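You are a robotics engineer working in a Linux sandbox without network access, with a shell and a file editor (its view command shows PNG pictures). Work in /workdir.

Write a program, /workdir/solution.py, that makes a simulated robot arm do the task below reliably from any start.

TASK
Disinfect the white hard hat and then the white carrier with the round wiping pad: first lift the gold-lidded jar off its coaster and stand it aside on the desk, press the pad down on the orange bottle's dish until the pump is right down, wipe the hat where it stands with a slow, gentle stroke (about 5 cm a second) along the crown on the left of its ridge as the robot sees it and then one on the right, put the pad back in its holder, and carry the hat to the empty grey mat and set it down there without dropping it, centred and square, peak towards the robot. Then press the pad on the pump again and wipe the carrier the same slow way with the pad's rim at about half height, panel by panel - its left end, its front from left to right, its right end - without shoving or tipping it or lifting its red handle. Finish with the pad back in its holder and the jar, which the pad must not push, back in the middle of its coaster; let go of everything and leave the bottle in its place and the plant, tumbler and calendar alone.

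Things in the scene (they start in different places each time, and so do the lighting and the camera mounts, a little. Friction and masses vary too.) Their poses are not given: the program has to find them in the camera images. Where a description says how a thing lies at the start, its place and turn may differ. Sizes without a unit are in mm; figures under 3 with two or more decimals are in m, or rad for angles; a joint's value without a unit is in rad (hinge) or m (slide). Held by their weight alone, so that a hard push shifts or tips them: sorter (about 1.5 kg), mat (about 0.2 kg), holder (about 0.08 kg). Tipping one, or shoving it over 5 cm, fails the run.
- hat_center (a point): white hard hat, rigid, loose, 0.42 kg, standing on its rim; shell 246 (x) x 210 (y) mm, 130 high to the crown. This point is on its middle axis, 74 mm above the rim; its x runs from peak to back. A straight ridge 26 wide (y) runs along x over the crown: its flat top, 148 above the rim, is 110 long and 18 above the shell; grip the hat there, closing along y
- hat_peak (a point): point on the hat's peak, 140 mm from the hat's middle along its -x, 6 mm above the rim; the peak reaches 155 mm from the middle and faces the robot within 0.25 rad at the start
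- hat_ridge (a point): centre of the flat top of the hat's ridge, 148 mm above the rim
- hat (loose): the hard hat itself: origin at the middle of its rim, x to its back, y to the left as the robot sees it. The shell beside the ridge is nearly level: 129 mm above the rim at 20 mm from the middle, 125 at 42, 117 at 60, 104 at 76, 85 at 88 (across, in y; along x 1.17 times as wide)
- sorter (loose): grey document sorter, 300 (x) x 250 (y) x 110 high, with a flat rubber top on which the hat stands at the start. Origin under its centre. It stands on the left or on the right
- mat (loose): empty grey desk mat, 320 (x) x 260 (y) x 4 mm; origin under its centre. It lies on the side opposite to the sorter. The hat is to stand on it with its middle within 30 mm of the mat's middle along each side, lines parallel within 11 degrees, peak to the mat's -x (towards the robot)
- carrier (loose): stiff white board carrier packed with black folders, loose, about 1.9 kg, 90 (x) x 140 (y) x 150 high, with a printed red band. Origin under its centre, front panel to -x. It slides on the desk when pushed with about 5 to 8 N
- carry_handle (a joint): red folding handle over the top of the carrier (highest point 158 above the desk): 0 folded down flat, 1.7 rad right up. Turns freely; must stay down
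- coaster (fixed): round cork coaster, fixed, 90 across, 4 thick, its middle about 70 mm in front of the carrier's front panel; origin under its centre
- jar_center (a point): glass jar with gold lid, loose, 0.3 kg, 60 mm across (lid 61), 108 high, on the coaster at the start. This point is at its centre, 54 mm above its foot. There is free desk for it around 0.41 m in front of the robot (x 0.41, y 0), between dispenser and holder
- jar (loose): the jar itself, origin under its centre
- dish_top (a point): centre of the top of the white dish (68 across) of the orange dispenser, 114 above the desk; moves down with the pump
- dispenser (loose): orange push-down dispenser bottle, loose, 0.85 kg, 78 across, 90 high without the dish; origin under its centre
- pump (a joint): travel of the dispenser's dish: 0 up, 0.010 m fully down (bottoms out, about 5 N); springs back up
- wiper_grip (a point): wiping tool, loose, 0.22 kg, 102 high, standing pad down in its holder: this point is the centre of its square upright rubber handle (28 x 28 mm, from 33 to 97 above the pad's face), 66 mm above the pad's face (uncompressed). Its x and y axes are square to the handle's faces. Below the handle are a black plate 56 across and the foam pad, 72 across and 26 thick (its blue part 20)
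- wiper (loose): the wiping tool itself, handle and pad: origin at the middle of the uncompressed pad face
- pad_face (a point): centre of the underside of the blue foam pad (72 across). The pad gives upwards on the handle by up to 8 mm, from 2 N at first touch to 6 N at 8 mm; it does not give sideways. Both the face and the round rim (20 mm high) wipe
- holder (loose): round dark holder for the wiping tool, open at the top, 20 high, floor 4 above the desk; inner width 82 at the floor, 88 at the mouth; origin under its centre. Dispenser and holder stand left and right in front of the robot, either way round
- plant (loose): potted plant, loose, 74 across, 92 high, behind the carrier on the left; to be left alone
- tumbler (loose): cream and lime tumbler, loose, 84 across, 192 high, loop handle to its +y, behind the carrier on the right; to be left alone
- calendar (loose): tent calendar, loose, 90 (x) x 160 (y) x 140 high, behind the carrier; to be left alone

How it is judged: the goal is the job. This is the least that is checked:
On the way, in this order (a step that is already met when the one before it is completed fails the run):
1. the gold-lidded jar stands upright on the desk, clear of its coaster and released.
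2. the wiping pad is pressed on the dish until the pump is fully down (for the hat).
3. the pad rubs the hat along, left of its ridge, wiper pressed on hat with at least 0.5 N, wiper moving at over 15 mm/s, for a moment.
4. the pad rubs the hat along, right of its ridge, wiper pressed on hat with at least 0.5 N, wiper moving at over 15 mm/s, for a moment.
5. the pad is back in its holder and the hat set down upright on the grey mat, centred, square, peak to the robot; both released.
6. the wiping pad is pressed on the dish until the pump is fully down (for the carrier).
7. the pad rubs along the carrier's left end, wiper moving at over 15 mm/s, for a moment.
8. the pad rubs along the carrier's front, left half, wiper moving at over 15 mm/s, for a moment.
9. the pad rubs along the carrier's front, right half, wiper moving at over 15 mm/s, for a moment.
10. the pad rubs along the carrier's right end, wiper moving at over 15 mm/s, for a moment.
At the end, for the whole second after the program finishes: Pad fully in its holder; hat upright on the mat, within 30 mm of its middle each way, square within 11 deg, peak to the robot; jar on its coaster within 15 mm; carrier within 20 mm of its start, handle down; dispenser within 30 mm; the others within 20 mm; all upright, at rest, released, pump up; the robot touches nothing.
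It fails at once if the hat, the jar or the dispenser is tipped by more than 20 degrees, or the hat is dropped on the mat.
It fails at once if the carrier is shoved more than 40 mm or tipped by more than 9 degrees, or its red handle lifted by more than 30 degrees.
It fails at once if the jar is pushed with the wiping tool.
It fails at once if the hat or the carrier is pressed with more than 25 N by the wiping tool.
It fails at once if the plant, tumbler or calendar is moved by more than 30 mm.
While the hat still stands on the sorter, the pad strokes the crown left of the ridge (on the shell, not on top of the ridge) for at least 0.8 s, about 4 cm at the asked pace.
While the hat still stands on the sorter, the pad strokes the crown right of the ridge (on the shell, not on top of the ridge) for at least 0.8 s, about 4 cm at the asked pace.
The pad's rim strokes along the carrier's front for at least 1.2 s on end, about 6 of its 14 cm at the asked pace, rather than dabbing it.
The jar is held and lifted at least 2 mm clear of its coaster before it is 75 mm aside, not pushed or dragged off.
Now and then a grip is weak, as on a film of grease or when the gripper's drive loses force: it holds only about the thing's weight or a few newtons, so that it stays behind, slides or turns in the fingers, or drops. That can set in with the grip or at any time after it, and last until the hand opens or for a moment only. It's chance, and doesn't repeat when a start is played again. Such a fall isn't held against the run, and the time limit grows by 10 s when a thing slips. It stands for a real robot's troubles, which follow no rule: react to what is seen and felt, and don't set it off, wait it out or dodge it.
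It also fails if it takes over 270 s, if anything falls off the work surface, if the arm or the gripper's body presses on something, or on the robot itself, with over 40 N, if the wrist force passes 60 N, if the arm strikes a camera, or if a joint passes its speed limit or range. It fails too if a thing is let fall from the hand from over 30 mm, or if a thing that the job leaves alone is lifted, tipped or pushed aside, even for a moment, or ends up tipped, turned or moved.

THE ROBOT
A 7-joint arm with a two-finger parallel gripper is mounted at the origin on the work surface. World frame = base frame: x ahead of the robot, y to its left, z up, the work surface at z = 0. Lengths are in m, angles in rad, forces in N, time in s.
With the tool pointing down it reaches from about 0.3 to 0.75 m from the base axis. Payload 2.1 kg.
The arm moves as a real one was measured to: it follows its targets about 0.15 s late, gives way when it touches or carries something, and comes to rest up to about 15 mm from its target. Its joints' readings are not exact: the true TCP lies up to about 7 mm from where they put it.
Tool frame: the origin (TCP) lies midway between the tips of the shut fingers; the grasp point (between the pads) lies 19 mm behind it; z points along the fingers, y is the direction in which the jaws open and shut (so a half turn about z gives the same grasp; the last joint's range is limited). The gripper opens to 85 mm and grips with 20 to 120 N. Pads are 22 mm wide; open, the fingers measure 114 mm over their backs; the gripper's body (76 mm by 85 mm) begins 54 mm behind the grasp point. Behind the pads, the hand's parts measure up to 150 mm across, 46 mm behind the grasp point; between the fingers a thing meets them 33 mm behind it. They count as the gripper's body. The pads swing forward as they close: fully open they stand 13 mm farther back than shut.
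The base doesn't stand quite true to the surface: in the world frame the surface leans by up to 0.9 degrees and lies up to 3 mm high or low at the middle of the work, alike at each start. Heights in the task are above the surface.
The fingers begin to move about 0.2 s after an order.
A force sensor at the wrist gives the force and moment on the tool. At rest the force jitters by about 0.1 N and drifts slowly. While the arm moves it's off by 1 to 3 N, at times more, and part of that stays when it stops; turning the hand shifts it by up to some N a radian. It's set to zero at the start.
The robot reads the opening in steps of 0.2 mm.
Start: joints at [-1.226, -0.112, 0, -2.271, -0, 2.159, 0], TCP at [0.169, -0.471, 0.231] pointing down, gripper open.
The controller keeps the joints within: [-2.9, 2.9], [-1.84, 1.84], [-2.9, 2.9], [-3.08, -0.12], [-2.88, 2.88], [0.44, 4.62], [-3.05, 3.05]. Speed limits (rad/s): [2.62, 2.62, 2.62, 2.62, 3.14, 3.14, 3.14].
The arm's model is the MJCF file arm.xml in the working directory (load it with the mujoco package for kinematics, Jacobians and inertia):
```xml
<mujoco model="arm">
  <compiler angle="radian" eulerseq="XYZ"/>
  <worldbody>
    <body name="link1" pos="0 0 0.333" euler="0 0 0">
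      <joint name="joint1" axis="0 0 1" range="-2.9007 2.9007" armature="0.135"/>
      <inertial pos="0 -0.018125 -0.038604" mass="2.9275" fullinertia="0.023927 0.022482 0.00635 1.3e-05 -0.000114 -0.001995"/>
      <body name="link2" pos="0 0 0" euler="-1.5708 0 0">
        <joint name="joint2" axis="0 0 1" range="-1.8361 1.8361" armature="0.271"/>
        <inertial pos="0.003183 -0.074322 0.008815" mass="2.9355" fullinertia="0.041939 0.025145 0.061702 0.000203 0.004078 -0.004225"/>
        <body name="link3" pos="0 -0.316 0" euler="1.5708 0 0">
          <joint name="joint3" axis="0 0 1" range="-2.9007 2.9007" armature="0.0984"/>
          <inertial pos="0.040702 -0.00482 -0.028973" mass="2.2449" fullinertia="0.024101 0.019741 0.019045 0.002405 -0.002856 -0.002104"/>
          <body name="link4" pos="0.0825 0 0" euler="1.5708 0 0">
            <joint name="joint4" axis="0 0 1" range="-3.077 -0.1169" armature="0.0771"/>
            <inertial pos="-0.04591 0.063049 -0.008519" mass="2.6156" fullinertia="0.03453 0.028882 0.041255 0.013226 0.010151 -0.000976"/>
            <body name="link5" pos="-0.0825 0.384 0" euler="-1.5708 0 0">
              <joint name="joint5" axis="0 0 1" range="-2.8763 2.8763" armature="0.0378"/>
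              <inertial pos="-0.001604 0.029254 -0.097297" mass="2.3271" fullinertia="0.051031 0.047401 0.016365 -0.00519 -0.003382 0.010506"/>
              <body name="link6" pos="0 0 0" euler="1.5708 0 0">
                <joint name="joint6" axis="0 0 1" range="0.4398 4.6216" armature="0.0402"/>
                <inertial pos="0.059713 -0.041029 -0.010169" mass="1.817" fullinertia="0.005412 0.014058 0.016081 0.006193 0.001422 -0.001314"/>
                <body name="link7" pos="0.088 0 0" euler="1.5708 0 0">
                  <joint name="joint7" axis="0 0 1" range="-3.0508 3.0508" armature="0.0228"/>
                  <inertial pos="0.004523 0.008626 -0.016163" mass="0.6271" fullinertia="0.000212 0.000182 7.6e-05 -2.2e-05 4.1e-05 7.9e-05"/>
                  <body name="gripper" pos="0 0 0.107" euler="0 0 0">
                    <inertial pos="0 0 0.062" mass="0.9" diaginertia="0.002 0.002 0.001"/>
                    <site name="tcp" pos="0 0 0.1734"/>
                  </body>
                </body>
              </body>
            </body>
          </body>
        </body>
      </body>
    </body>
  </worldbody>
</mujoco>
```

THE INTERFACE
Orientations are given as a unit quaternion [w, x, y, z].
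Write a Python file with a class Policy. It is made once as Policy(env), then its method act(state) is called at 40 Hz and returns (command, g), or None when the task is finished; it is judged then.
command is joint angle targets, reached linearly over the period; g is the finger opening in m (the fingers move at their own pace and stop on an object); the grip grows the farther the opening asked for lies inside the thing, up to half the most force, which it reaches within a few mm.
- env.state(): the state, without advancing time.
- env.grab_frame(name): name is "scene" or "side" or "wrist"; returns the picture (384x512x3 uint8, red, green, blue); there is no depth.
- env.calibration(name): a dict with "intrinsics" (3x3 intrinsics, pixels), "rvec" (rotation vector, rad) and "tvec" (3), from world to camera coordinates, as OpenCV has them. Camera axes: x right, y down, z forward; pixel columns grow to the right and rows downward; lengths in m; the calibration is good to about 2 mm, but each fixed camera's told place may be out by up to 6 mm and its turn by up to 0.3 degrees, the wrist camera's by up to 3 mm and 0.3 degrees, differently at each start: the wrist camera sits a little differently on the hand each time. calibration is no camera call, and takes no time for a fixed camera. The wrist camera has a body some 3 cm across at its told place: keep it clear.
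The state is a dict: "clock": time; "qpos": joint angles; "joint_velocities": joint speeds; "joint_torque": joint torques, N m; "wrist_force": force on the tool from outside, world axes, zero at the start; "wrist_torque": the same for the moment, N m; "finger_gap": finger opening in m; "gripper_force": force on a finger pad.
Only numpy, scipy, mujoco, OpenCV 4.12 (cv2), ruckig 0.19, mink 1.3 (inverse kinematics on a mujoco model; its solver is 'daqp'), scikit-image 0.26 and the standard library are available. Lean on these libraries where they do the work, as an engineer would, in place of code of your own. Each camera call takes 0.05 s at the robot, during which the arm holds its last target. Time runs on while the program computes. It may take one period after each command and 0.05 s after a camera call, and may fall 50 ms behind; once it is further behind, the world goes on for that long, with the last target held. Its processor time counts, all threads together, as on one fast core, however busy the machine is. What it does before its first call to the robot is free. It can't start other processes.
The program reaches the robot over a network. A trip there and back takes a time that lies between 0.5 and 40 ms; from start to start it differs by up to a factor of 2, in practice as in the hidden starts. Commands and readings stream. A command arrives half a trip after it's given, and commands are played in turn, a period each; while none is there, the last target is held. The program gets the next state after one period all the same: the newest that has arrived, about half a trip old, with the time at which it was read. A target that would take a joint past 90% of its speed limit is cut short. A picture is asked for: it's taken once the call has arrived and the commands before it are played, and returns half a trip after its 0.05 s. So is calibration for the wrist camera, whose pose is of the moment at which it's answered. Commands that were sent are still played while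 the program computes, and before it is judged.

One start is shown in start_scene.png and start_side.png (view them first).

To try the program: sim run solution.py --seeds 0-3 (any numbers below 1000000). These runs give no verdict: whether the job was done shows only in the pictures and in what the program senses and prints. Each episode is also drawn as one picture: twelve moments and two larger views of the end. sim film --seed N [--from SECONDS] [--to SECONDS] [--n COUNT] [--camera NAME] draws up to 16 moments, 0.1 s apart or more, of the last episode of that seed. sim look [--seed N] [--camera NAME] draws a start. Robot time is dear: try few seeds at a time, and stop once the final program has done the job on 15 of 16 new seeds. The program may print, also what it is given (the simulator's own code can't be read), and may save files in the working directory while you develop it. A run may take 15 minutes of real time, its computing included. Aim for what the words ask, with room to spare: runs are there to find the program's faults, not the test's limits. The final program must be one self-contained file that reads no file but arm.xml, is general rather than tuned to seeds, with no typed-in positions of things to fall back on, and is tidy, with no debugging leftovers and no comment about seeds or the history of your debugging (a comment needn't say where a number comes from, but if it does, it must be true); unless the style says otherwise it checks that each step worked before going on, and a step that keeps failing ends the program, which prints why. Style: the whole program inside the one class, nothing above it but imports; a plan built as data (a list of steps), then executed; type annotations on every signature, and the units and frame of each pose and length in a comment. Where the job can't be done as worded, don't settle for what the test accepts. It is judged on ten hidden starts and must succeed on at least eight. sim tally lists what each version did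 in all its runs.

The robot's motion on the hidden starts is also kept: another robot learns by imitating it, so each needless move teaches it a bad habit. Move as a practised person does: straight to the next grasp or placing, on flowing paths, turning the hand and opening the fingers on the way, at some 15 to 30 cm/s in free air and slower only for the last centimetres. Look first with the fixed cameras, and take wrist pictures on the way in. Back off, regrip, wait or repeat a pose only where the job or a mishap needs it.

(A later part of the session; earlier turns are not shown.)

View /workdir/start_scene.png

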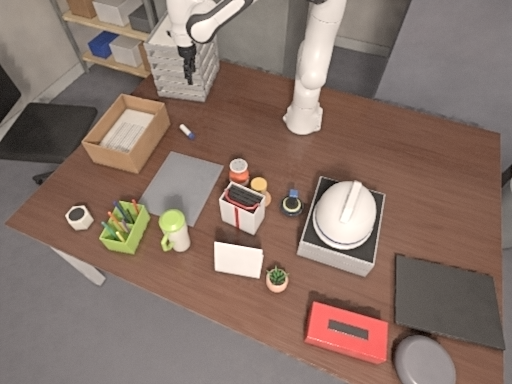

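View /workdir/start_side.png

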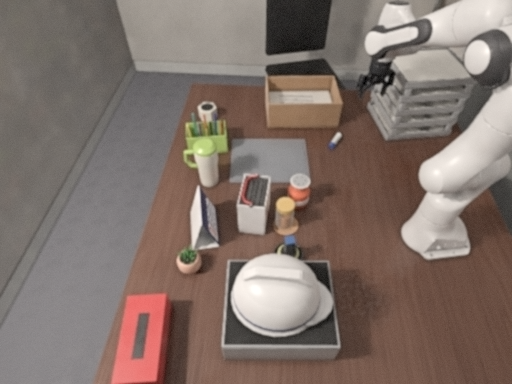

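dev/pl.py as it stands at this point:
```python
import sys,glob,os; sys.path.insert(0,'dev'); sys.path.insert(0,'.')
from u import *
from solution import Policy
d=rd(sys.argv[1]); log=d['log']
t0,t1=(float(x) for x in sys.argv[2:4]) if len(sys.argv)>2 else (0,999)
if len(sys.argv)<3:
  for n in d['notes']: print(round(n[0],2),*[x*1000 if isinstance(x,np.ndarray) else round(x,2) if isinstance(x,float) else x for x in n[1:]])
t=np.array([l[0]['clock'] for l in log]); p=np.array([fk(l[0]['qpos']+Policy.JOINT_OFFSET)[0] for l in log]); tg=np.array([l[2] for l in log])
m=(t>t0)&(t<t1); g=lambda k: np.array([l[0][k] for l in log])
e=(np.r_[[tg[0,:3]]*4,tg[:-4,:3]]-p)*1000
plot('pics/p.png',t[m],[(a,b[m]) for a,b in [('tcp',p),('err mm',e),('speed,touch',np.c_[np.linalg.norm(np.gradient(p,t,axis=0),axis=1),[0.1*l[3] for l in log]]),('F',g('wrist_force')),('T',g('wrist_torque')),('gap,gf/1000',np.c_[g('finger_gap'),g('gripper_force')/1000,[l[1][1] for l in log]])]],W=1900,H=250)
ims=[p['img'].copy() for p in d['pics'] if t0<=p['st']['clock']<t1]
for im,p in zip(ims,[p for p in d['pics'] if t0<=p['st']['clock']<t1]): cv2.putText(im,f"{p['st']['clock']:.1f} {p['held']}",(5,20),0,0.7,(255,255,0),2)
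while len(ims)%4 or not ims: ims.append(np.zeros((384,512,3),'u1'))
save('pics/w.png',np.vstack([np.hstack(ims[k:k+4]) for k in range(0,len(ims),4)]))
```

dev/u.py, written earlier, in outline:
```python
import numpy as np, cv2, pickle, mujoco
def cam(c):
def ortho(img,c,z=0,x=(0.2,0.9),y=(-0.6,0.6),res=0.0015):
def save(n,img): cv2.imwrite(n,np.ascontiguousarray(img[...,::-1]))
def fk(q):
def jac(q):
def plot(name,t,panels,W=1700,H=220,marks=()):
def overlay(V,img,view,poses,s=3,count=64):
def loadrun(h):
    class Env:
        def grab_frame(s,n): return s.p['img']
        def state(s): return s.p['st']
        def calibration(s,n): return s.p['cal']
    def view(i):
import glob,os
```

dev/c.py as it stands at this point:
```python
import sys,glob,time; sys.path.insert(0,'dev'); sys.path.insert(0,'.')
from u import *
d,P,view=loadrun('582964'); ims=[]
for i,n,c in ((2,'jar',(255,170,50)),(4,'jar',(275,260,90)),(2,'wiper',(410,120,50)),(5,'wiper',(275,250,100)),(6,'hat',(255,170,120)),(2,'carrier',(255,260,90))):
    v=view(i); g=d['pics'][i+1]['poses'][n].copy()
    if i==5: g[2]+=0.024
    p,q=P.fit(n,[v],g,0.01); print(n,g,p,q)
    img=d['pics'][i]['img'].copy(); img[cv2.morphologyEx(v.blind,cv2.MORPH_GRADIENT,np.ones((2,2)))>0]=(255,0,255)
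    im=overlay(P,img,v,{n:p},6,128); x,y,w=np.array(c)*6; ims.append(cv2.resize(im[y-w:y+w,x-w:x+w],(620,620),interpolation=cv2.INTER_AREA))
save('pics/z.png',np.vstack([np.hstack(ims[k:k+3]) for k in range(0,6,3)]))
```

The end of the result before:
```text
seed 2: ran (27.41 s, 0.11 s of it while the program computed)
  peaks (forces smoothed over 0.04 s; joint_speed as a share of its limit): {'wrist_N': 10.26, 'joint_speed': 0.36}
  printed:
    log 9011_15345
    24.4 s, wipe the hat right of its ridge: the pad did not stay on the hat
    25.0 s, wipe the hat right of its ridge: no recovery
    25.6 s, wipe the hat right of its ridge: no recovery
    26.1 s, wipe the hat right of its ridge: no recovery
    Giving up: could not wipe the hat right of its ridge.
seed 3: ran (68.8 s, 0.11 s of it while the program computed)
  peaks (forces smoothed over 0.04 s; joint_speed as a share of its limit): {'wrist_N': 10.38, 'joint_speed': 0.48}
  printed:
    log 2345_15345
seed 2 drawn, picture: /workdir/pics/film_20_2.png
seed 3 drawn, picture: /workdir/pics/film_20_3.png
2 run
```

```bash
cd /workdir; python dev/pl.py 9011 |grep -v '^0.0'; python dev/pl.py 9011 10 26; cp pics/p.png pics/p1.png; python dev/pl.py 2345 | grep -v 'to be seen'; cp pics/w.png pics/w1.png; python dev/pl.py 2345 26 68
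```

View /workdir/pics/p1.png

View /workdir/pics/p.png

View /workdir/pics/w1.png

View /workdir/pics/film_20_3.png

```text
2.98 fit dispenser [ 485.954 -142.996    0.029 -173.156] 1.0
2.98 ok the dispenser is not to be seen
2.98 fit carrier [675.413 -14.269   2.467 101.358] 0.91
2.98 ok the carrier is not to be seen
2.98 fit jar [564.599 -26.104   2.119  13.912] 1.0
2.98 ok the jar is not to be seen
2.98 fit dispenser [ 485.929 -142.916    0.167  -89.762] 1.0
2.98 ok the dispenser is not to be seen
2.98 fit carrier [676.663 -13.829   0.419 101.868] 0.89
2.98 ok the carrier is not to be seen
2.98 fit jar [564.014 -26.172   4.112  10.948] 1.0
2.98 ok the jar is not to be seen
2.98 fit wiper [ 480.037  142.735    4.253 -150.079] 1.0
2.98 ok the wiper is not to be seen
4.98 ok the fingers did not close on the jar
5.59 stand the jar aside
7.54 ok the jar did not come to stand
10.6 ok the fingers did not close on the wiper
11.23 press the pump for the hat
14.26 ok the pump did not bottom out (depth 0.019 m)
14.26 wipe the hat left of its ridge
17.15 fit hat [536.833 362.277 119.826 -29.496] 0.63
17.15 ok the hat is not to be seen
18.65 ok the pad did not meet the hat
20.65 ok the pad did not stay on the hat
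20.65 wipe the hat right of its ridge
22.43 ok the pad did not meet the hat
24.43 FAIL the pad did not stay on the hat
0.0 find everything
0.0 fit jar [540.863 -18.789   3.234 -66.292] 1.0
0.0 fit wiper [ 473.595 -190.046   -0.047  -35.403] 0.83
0.0 fit dispenser [ 479.442   86.38     0.983 -187.708] 1.0
0.0 fit carrier [650.598 -26.526   3.386 -53.815] 0.79
0.0 fit hat [ 542.614 -392.648  108.198   30.801] 0.97
0.0 fit sorter [ 552.432 -389.36     3.658   16.641] 0.6
0.0 fit mat [529.985 378.806   3.788 -68.899] 1.0
0.0 fit calendar [ 801.312  -26.764    4.895 -167.119] 1.0
2.92 fit dispenser [ 481.915   86.714    1.975 -198.862] 1.0
2.92 fit carrier [652.57  -28.358   4.299 -55.051] 0.86
2.92 fit jar [544.912 -19.634   2.612 -81.557] 1.0
2.92 fit dispenser [ 481.936   86.834    1.675 -239.   ] 1.0
2.92 fit carrier [653.941 -28.439   2.127 -54.713] 0.86
2.92 fit jar [543.997 -19.588   5.507 -71.286] 1.0
2.92 fit wiper [ 476.211 -187.743    5.572  108.235] 1.0
4.89 ok the fingers did not close on the jar
5.5 stand the jar aside
7.38 ok the jar did not come to stand
10.56 ok the fingers did not close on the wiper
11.19 press the pump for the hat
14.07 ok the pump did not bottom out (depth 0.016 m)
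14.07 wipe the hat left of its ridge
16.46 fit hat [ 544.746 -396.671  111.069   18.143] 0.66
17.61 ok the pad did not meet the hat
19.63 ok the pad did not stay on the hat
19.63 wipe the hat right of its ridge
21.91 ok the pad did not meet the hat
23.73 ok the pad did not stay on the hat
23.73 put the pad back
27.18 ok the wiper did not come to stand
29.5 fit hat [ 544.147 -395.98   112.813  -31.033] 0.74
31.02 ok the fingers did not close on the hat
31.62 carry the hat to the mat
35.82 ok the hat did not come to stand
40.15 ok the fingers did not close on the wiper
40.81 press the pump for the carrier
43.78 ok the pump did not bottom out (depth 0.018 m)
43.78 wipe the carrier's left end
46.63 ok the pad did not meet the carrier
48.71 ok the pad did not stay on the carrier
48.71 wipe the carrier's front
50.38 ok the pad did not meet the carrier
53.46 ok the pad did not stay on the carrier
53.46 wipe the carrier's right end
55.36 ok the pad did not meet the carrier
57.43 ok the pad did not stay on the carrier
57.43 put the pad back
60.76 ok the wiper did not come to stand
63.9 ok the fingers did not close on the jar
64.51 put the jar back on its coaster
66.08 ok the jar did not come to stand
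66.52 withdraw
```

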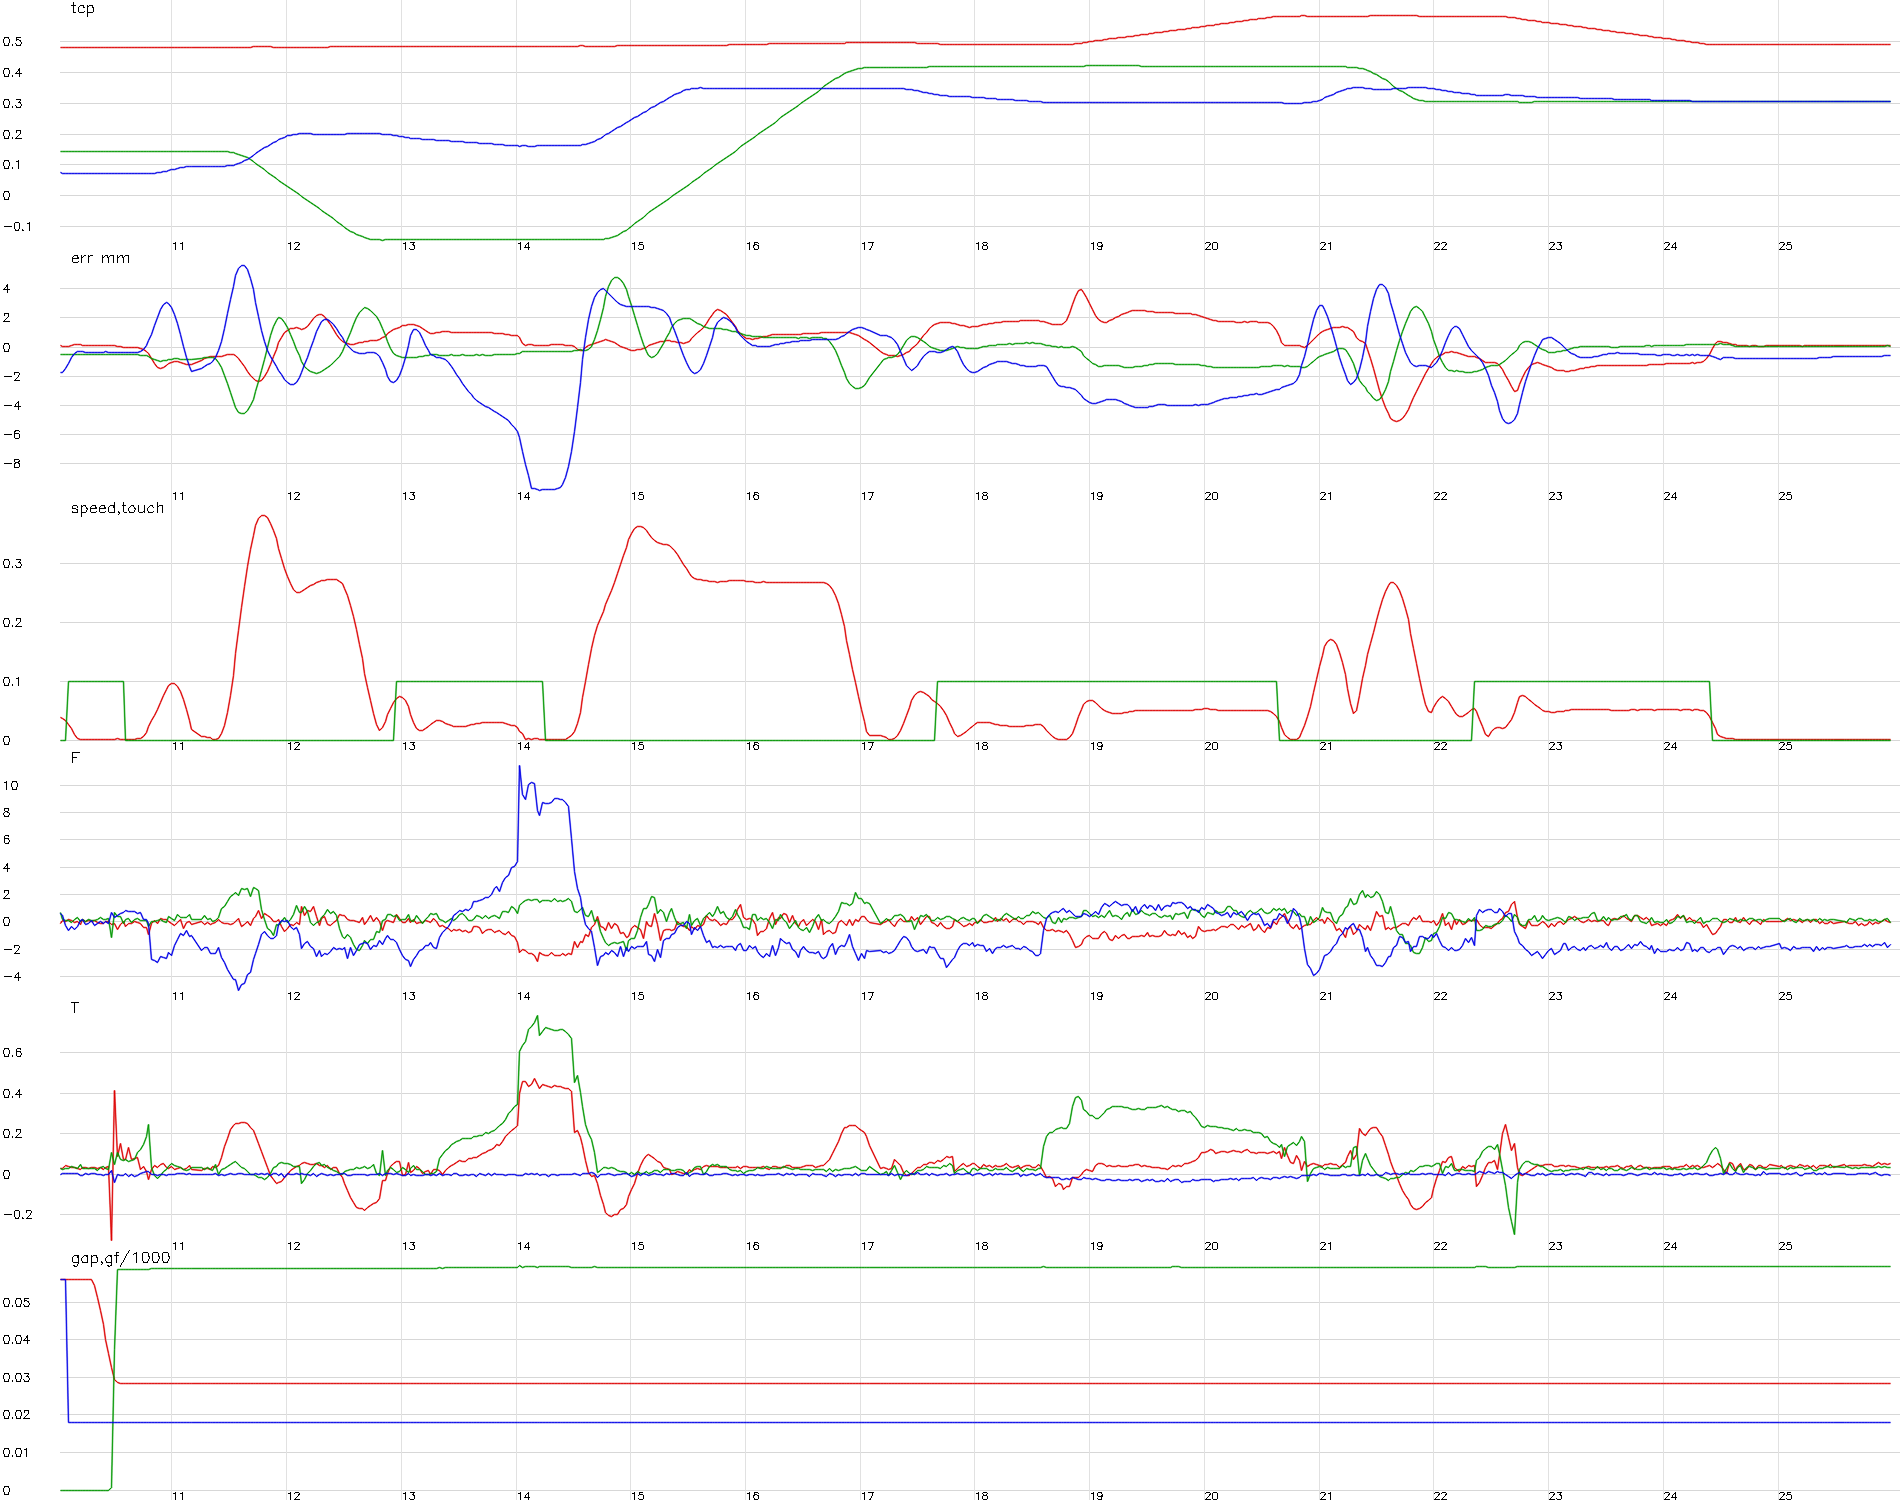

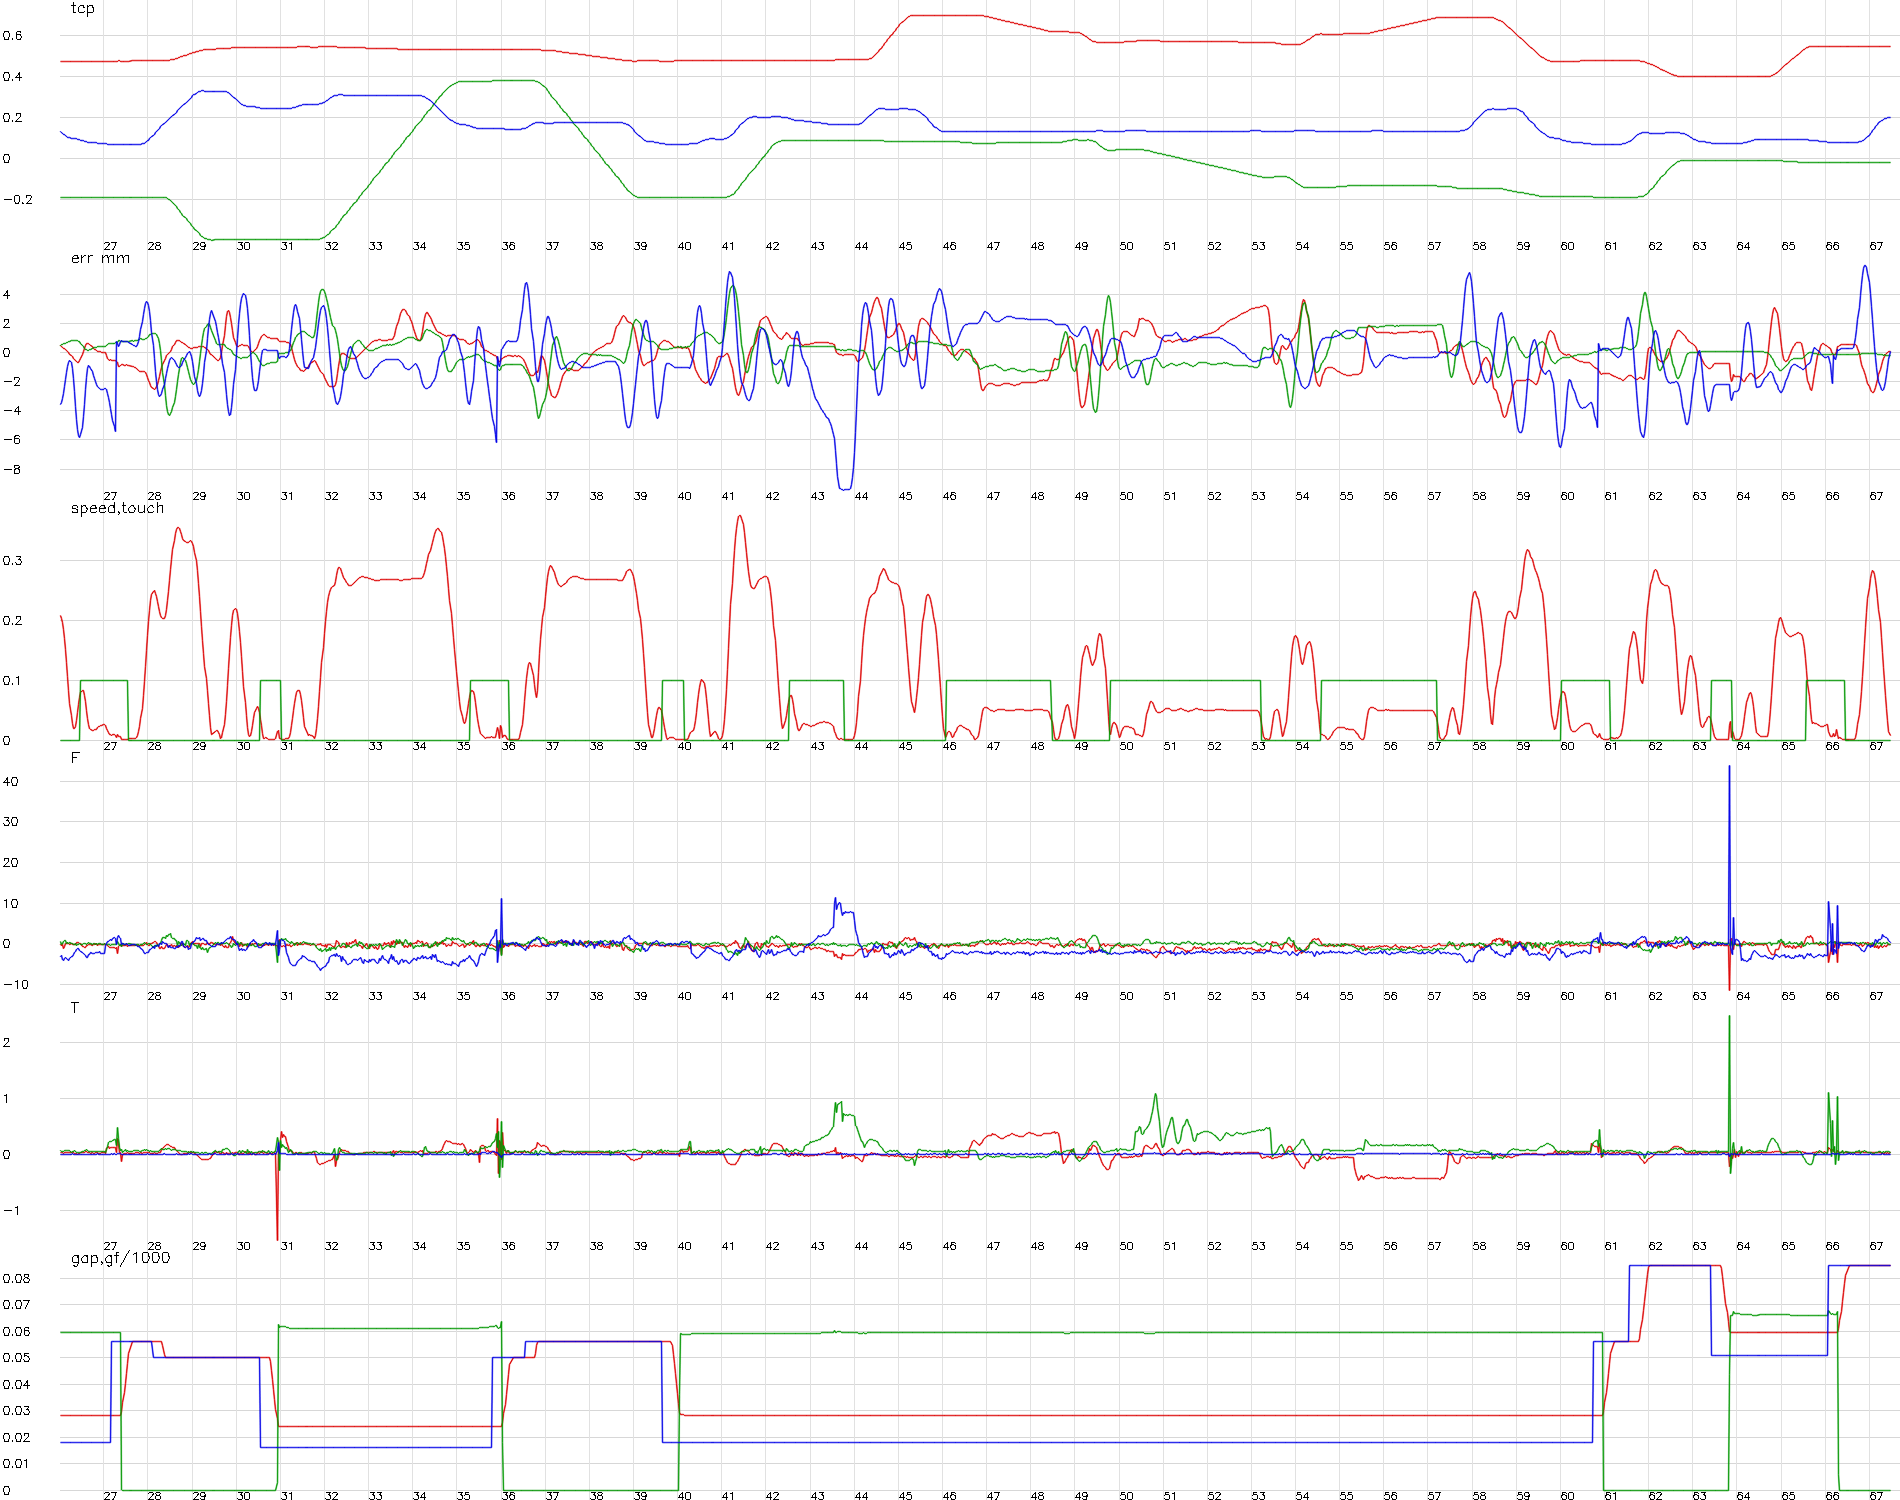

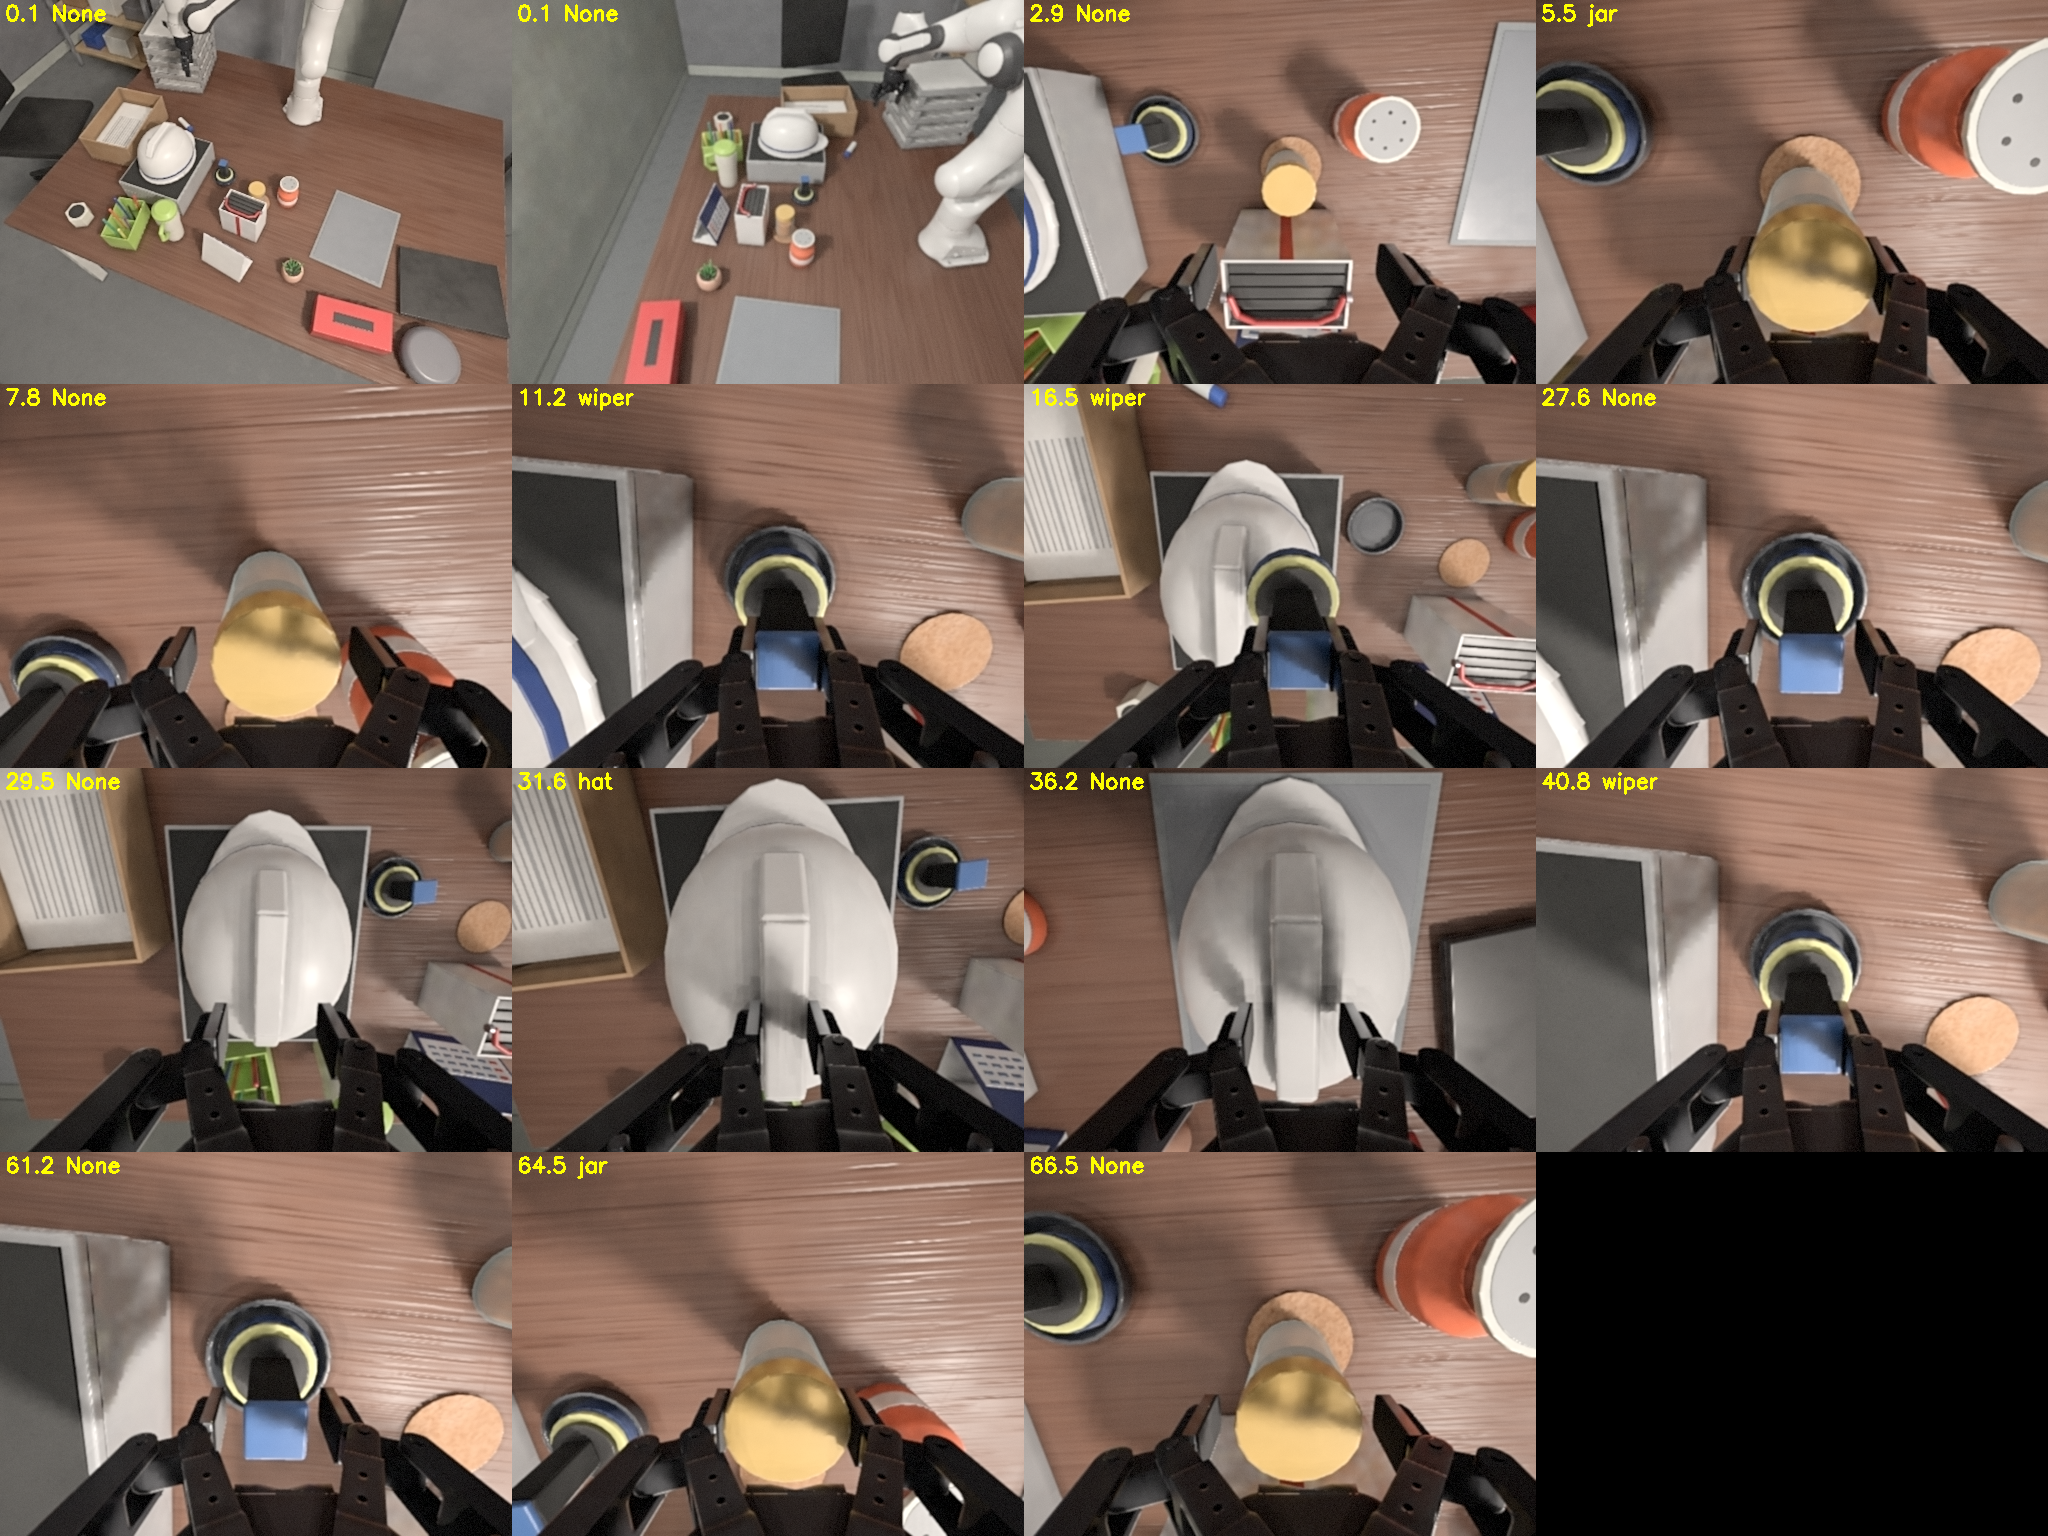

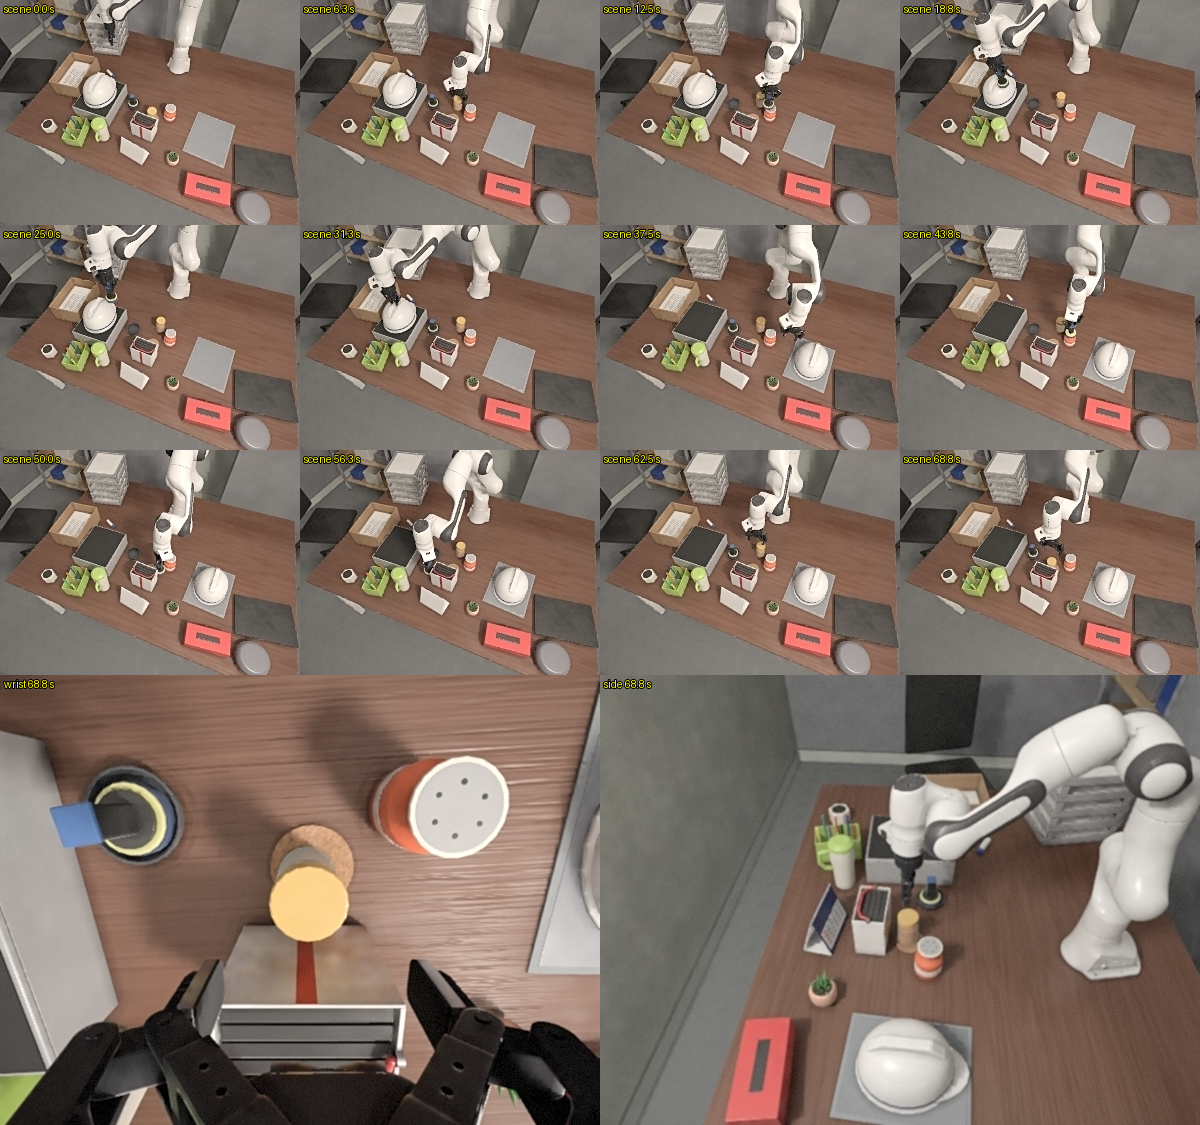

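```bash
cd /workdir; cat > dev/c.py <<'E'
import sys,glob,time; sys.path.insert(0,'dev'); sys.path.insert(0,'.')
from u import *
d,P,view=loadrun('2345'); ims=[]
for i,z,pose in ((8,0.004,[.5443,-.396,.1125,0.02]),(8,0.148,[.5443,-.396,.1125,0.02]),(6,0.004,[.5443,-.396,.1125,0.02])):
    v=view(i); pose=np.array(pose)
    X,Y=np.meshgrid(np.arange(-.18,.12,.0004),np.arange(-.125,.125,.0004),indexing='ij')
    uv=P.project(v,P.to_world(pose,np.stack([X,Y,X*0+z],-1))).astype('f4')
    im=cv2.remap(d['pics'][i]['img'],uv[...,0],uv[...,1],cv2.INTER_CUBIC)
    for x in range(-180,120,20): cv2.line(im,(0,int((x+180)*2.5)),(625,int((x+180)*2.5)),(0,200,0)); cv2.putText(im,str(x),(0,int((x+180)*2.5)),0,.4,(255,255,0))
    for y in range(-120,125,20): cv2.line(im,(int((y+125)*2.5),0),(int((y+125)*2.5),750),(0,200,0)); cv2.putText(im,str(y),(int((y+125)*2.5),10),0,.4,(255,255,0))
    ims.append(im)
save('pics/z.png',np.hstack(ims))
E
python dev/c.py
```

View /workdir/pics/z.png

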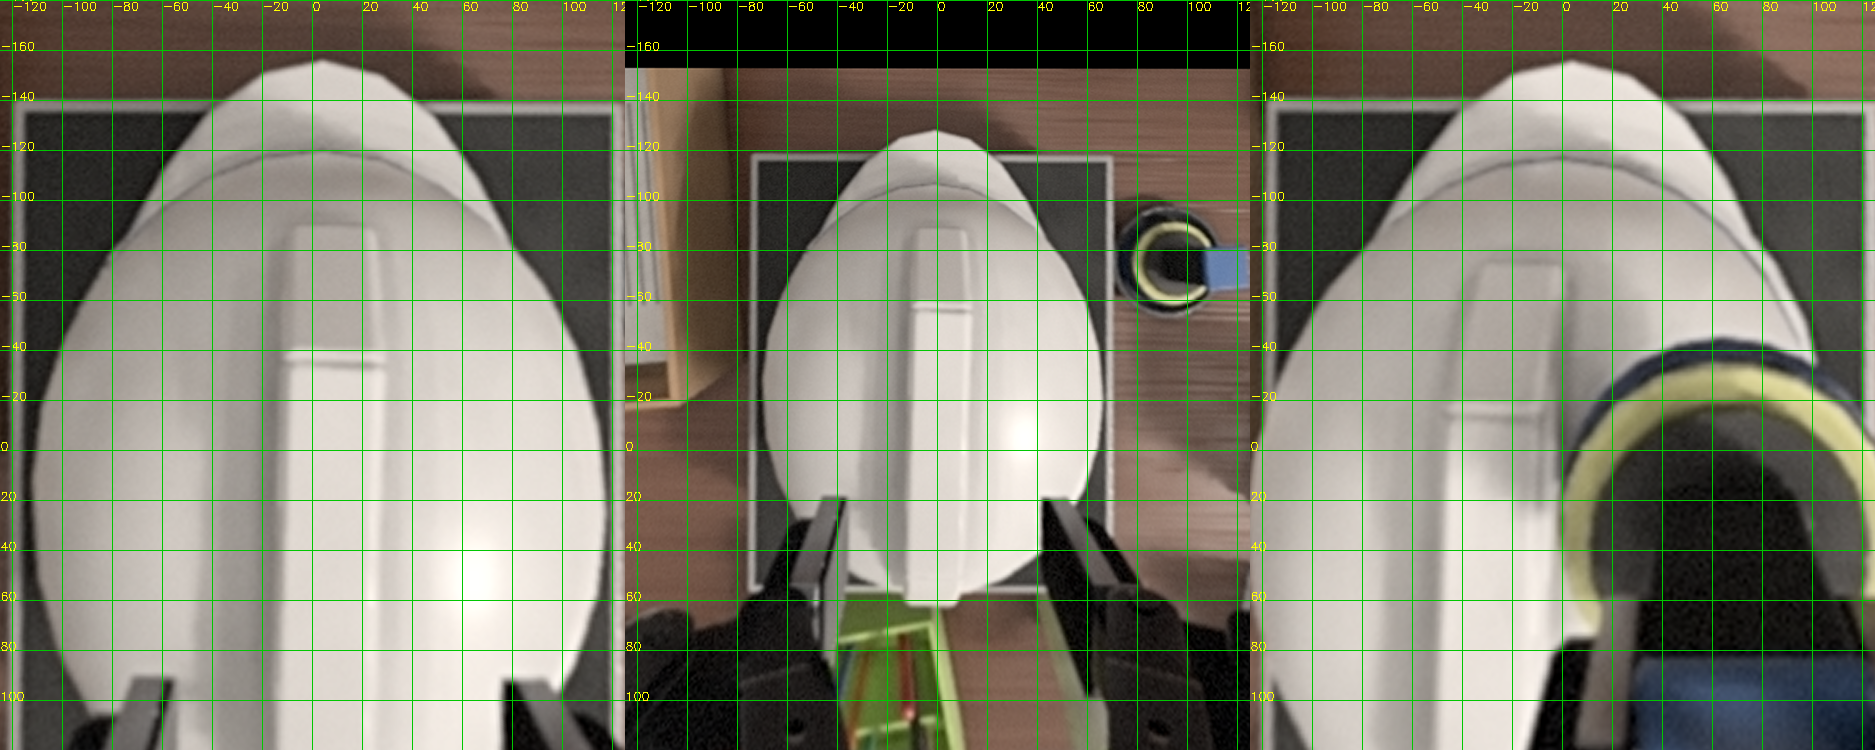

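```bash
cd /workdir; cat > dev/hatfit.py <<'E'
import sys,glob,time; sys.path.insert(0,'dev'); sys.path.insert(0,'.')
from u import *
from scipy.optimize import least_squares
items=[]
for h,idx in (('2345',(6,8,9,10)),('9011',(6,))):
    d,P,view=loadrun(h)
    for i in idx:
        v=view(i); g=d['pics'][min(i+1,len(d['pics'])-1)]['poses']['hat'].copy()
        if i==9: g[2]+=0.018
        items.append((v,g,d['pics'][i]['img']))
    if h=='2345':
      for i in (0,1): items.append((view(i),d['pics'][2]['poses']['hat'],d['pics'][i]['img']))
for f,ids,g in (('data/p1_379f74.pkl',(8,9,12),[.565,.308,.118,0.01]),('data/p1_39e9e6.pkl',(13,),[.517,-.394,.108,.06])):
    log,pics=pickle.load(open(f,'rb'))
    for i in ids:
        P.env.p=dict(img=pics[i][1],st=pics[i][3]); P.held=None; items.append((P.wrist_view(),np.array(g),pics[i][1]))
def setshape(x):
    shell=P.lathe((0.020,0.129),(0.042,0.125),(0.060,0.117),(0.076,0.104),(0.088,0.085),(x[0],0.060),(x[1],0.030),(x[2],0.004))*(1.17,1,1)
    half=np.array([(-.155,0),(-.150,x[3]),(-.137,x[4]),(-.118,x[5]),(-.083,x[6])]); half=np.r_[half,half*(1,-1)]
    P.shapes['hat'][0]=('white',shell); P.shapes['hat'][1]=('white',np.r_[np.c_[half,np.full(10,0.001)],np.c_[half,np.full(10,0.006)]])
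x=np.array([.096,.099,.105,.024,.043,.057,.075])
def gaps(v,pose):
    out=[]
    for cue,pts,nr in P.outline('hat',pose,v,96):
        px=P.project(v,P.to_world(pose,pts)); t=np.arange(-5,5.1,.25); line=P.sample(v.cues[cue],px[:,None]+t[:,None,None].T[0].T*nr[:,None]); dr=line[:,:-6]-line[:,6:]; k=dr.argmax(1); ok=dr.max(1)>0.15
        out.append((px+t[3:-3][k][:,None]*nr)[ok])
    return np.vstack(out)
def dist(v,pose,E):
    ds=[]
    for cue,c in P.shapes['hat']:
        h=cv2.convexHull((P.project(v,P.to_world(pose,c))).astype('f4')); ds.append([cv2.pointPolygonTest(h,(float(a),float(b)),True) for a,b in E])
    return np.max(ds,axis=0)
setshape(x); poses=[P.fit('hat',[v],P.search('hat',[v],g,.018,.003,(-.08,0,.08)),.005)[0] for v,g,_ in items]
for it in range(2):
    E=[gaps(v,p) for (v,_,_),p in zip(items,poses)]
    def res(z):
        setshape(z[:7]); return np.hstack([dist(v,z[7+4*k:11+4*k],E[k]) for k,(v,_,_) in enumerate(items)]+[(z[:7]-x)/0.005]+[(z[9+4*k]-poses[k][2])/.005 for k in range(len(items))])
    s=least_squares(res,np.r_[x,np.hstack(poses)]+0,loss='cauchy',f_scale=0.5,x_scale=0.001,diff_step=None,jac=lambda z:np.array([(res(z+e*2e-4)-res(z-e*2e-4))/4e-4 for e in np.eye(len(z))]).T,max_nfev=12)
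    x=s.x[:7]; poses=list(s.x[7:].reshape(-1,4)); print(x*1000,np.median(abs(s.fun)))
setshape(x); ims=[]
for (v,g,img),p in zip(items,poses):
    r=P.fit('hat',[v],P.search('hat',[v],g,.018,.003,(-.08,0,.08)),.005); print(p*1000,r[0]*1000,r[1]); ims.append(cv2.resize(overlay(P,img,v,{'hat':r[0]},2),(640,480)))
ims.append(ims[0]*0)
save('pics/z.png',np.vstack([np.hstack(ims[k:k+3]) for k in range(0,12,3)]))
E
python dev/hatfit.py
```

View /workdir/pics/z.png

```text
Traceback (most recent call last):
  File "/workdir/dev/hatfit.py", line 35, in <module>
    E=[gaps(v,p) for (v,_,_),p in zip(items,poses)]
       ~~~~^^^^^
  File "/workdir/dev/hatfit.py", line 27, in gaps
    return np.vstack(out)
           ~~~~~~~~~^^^^^
ValueError: need at least one array to concatenate
```

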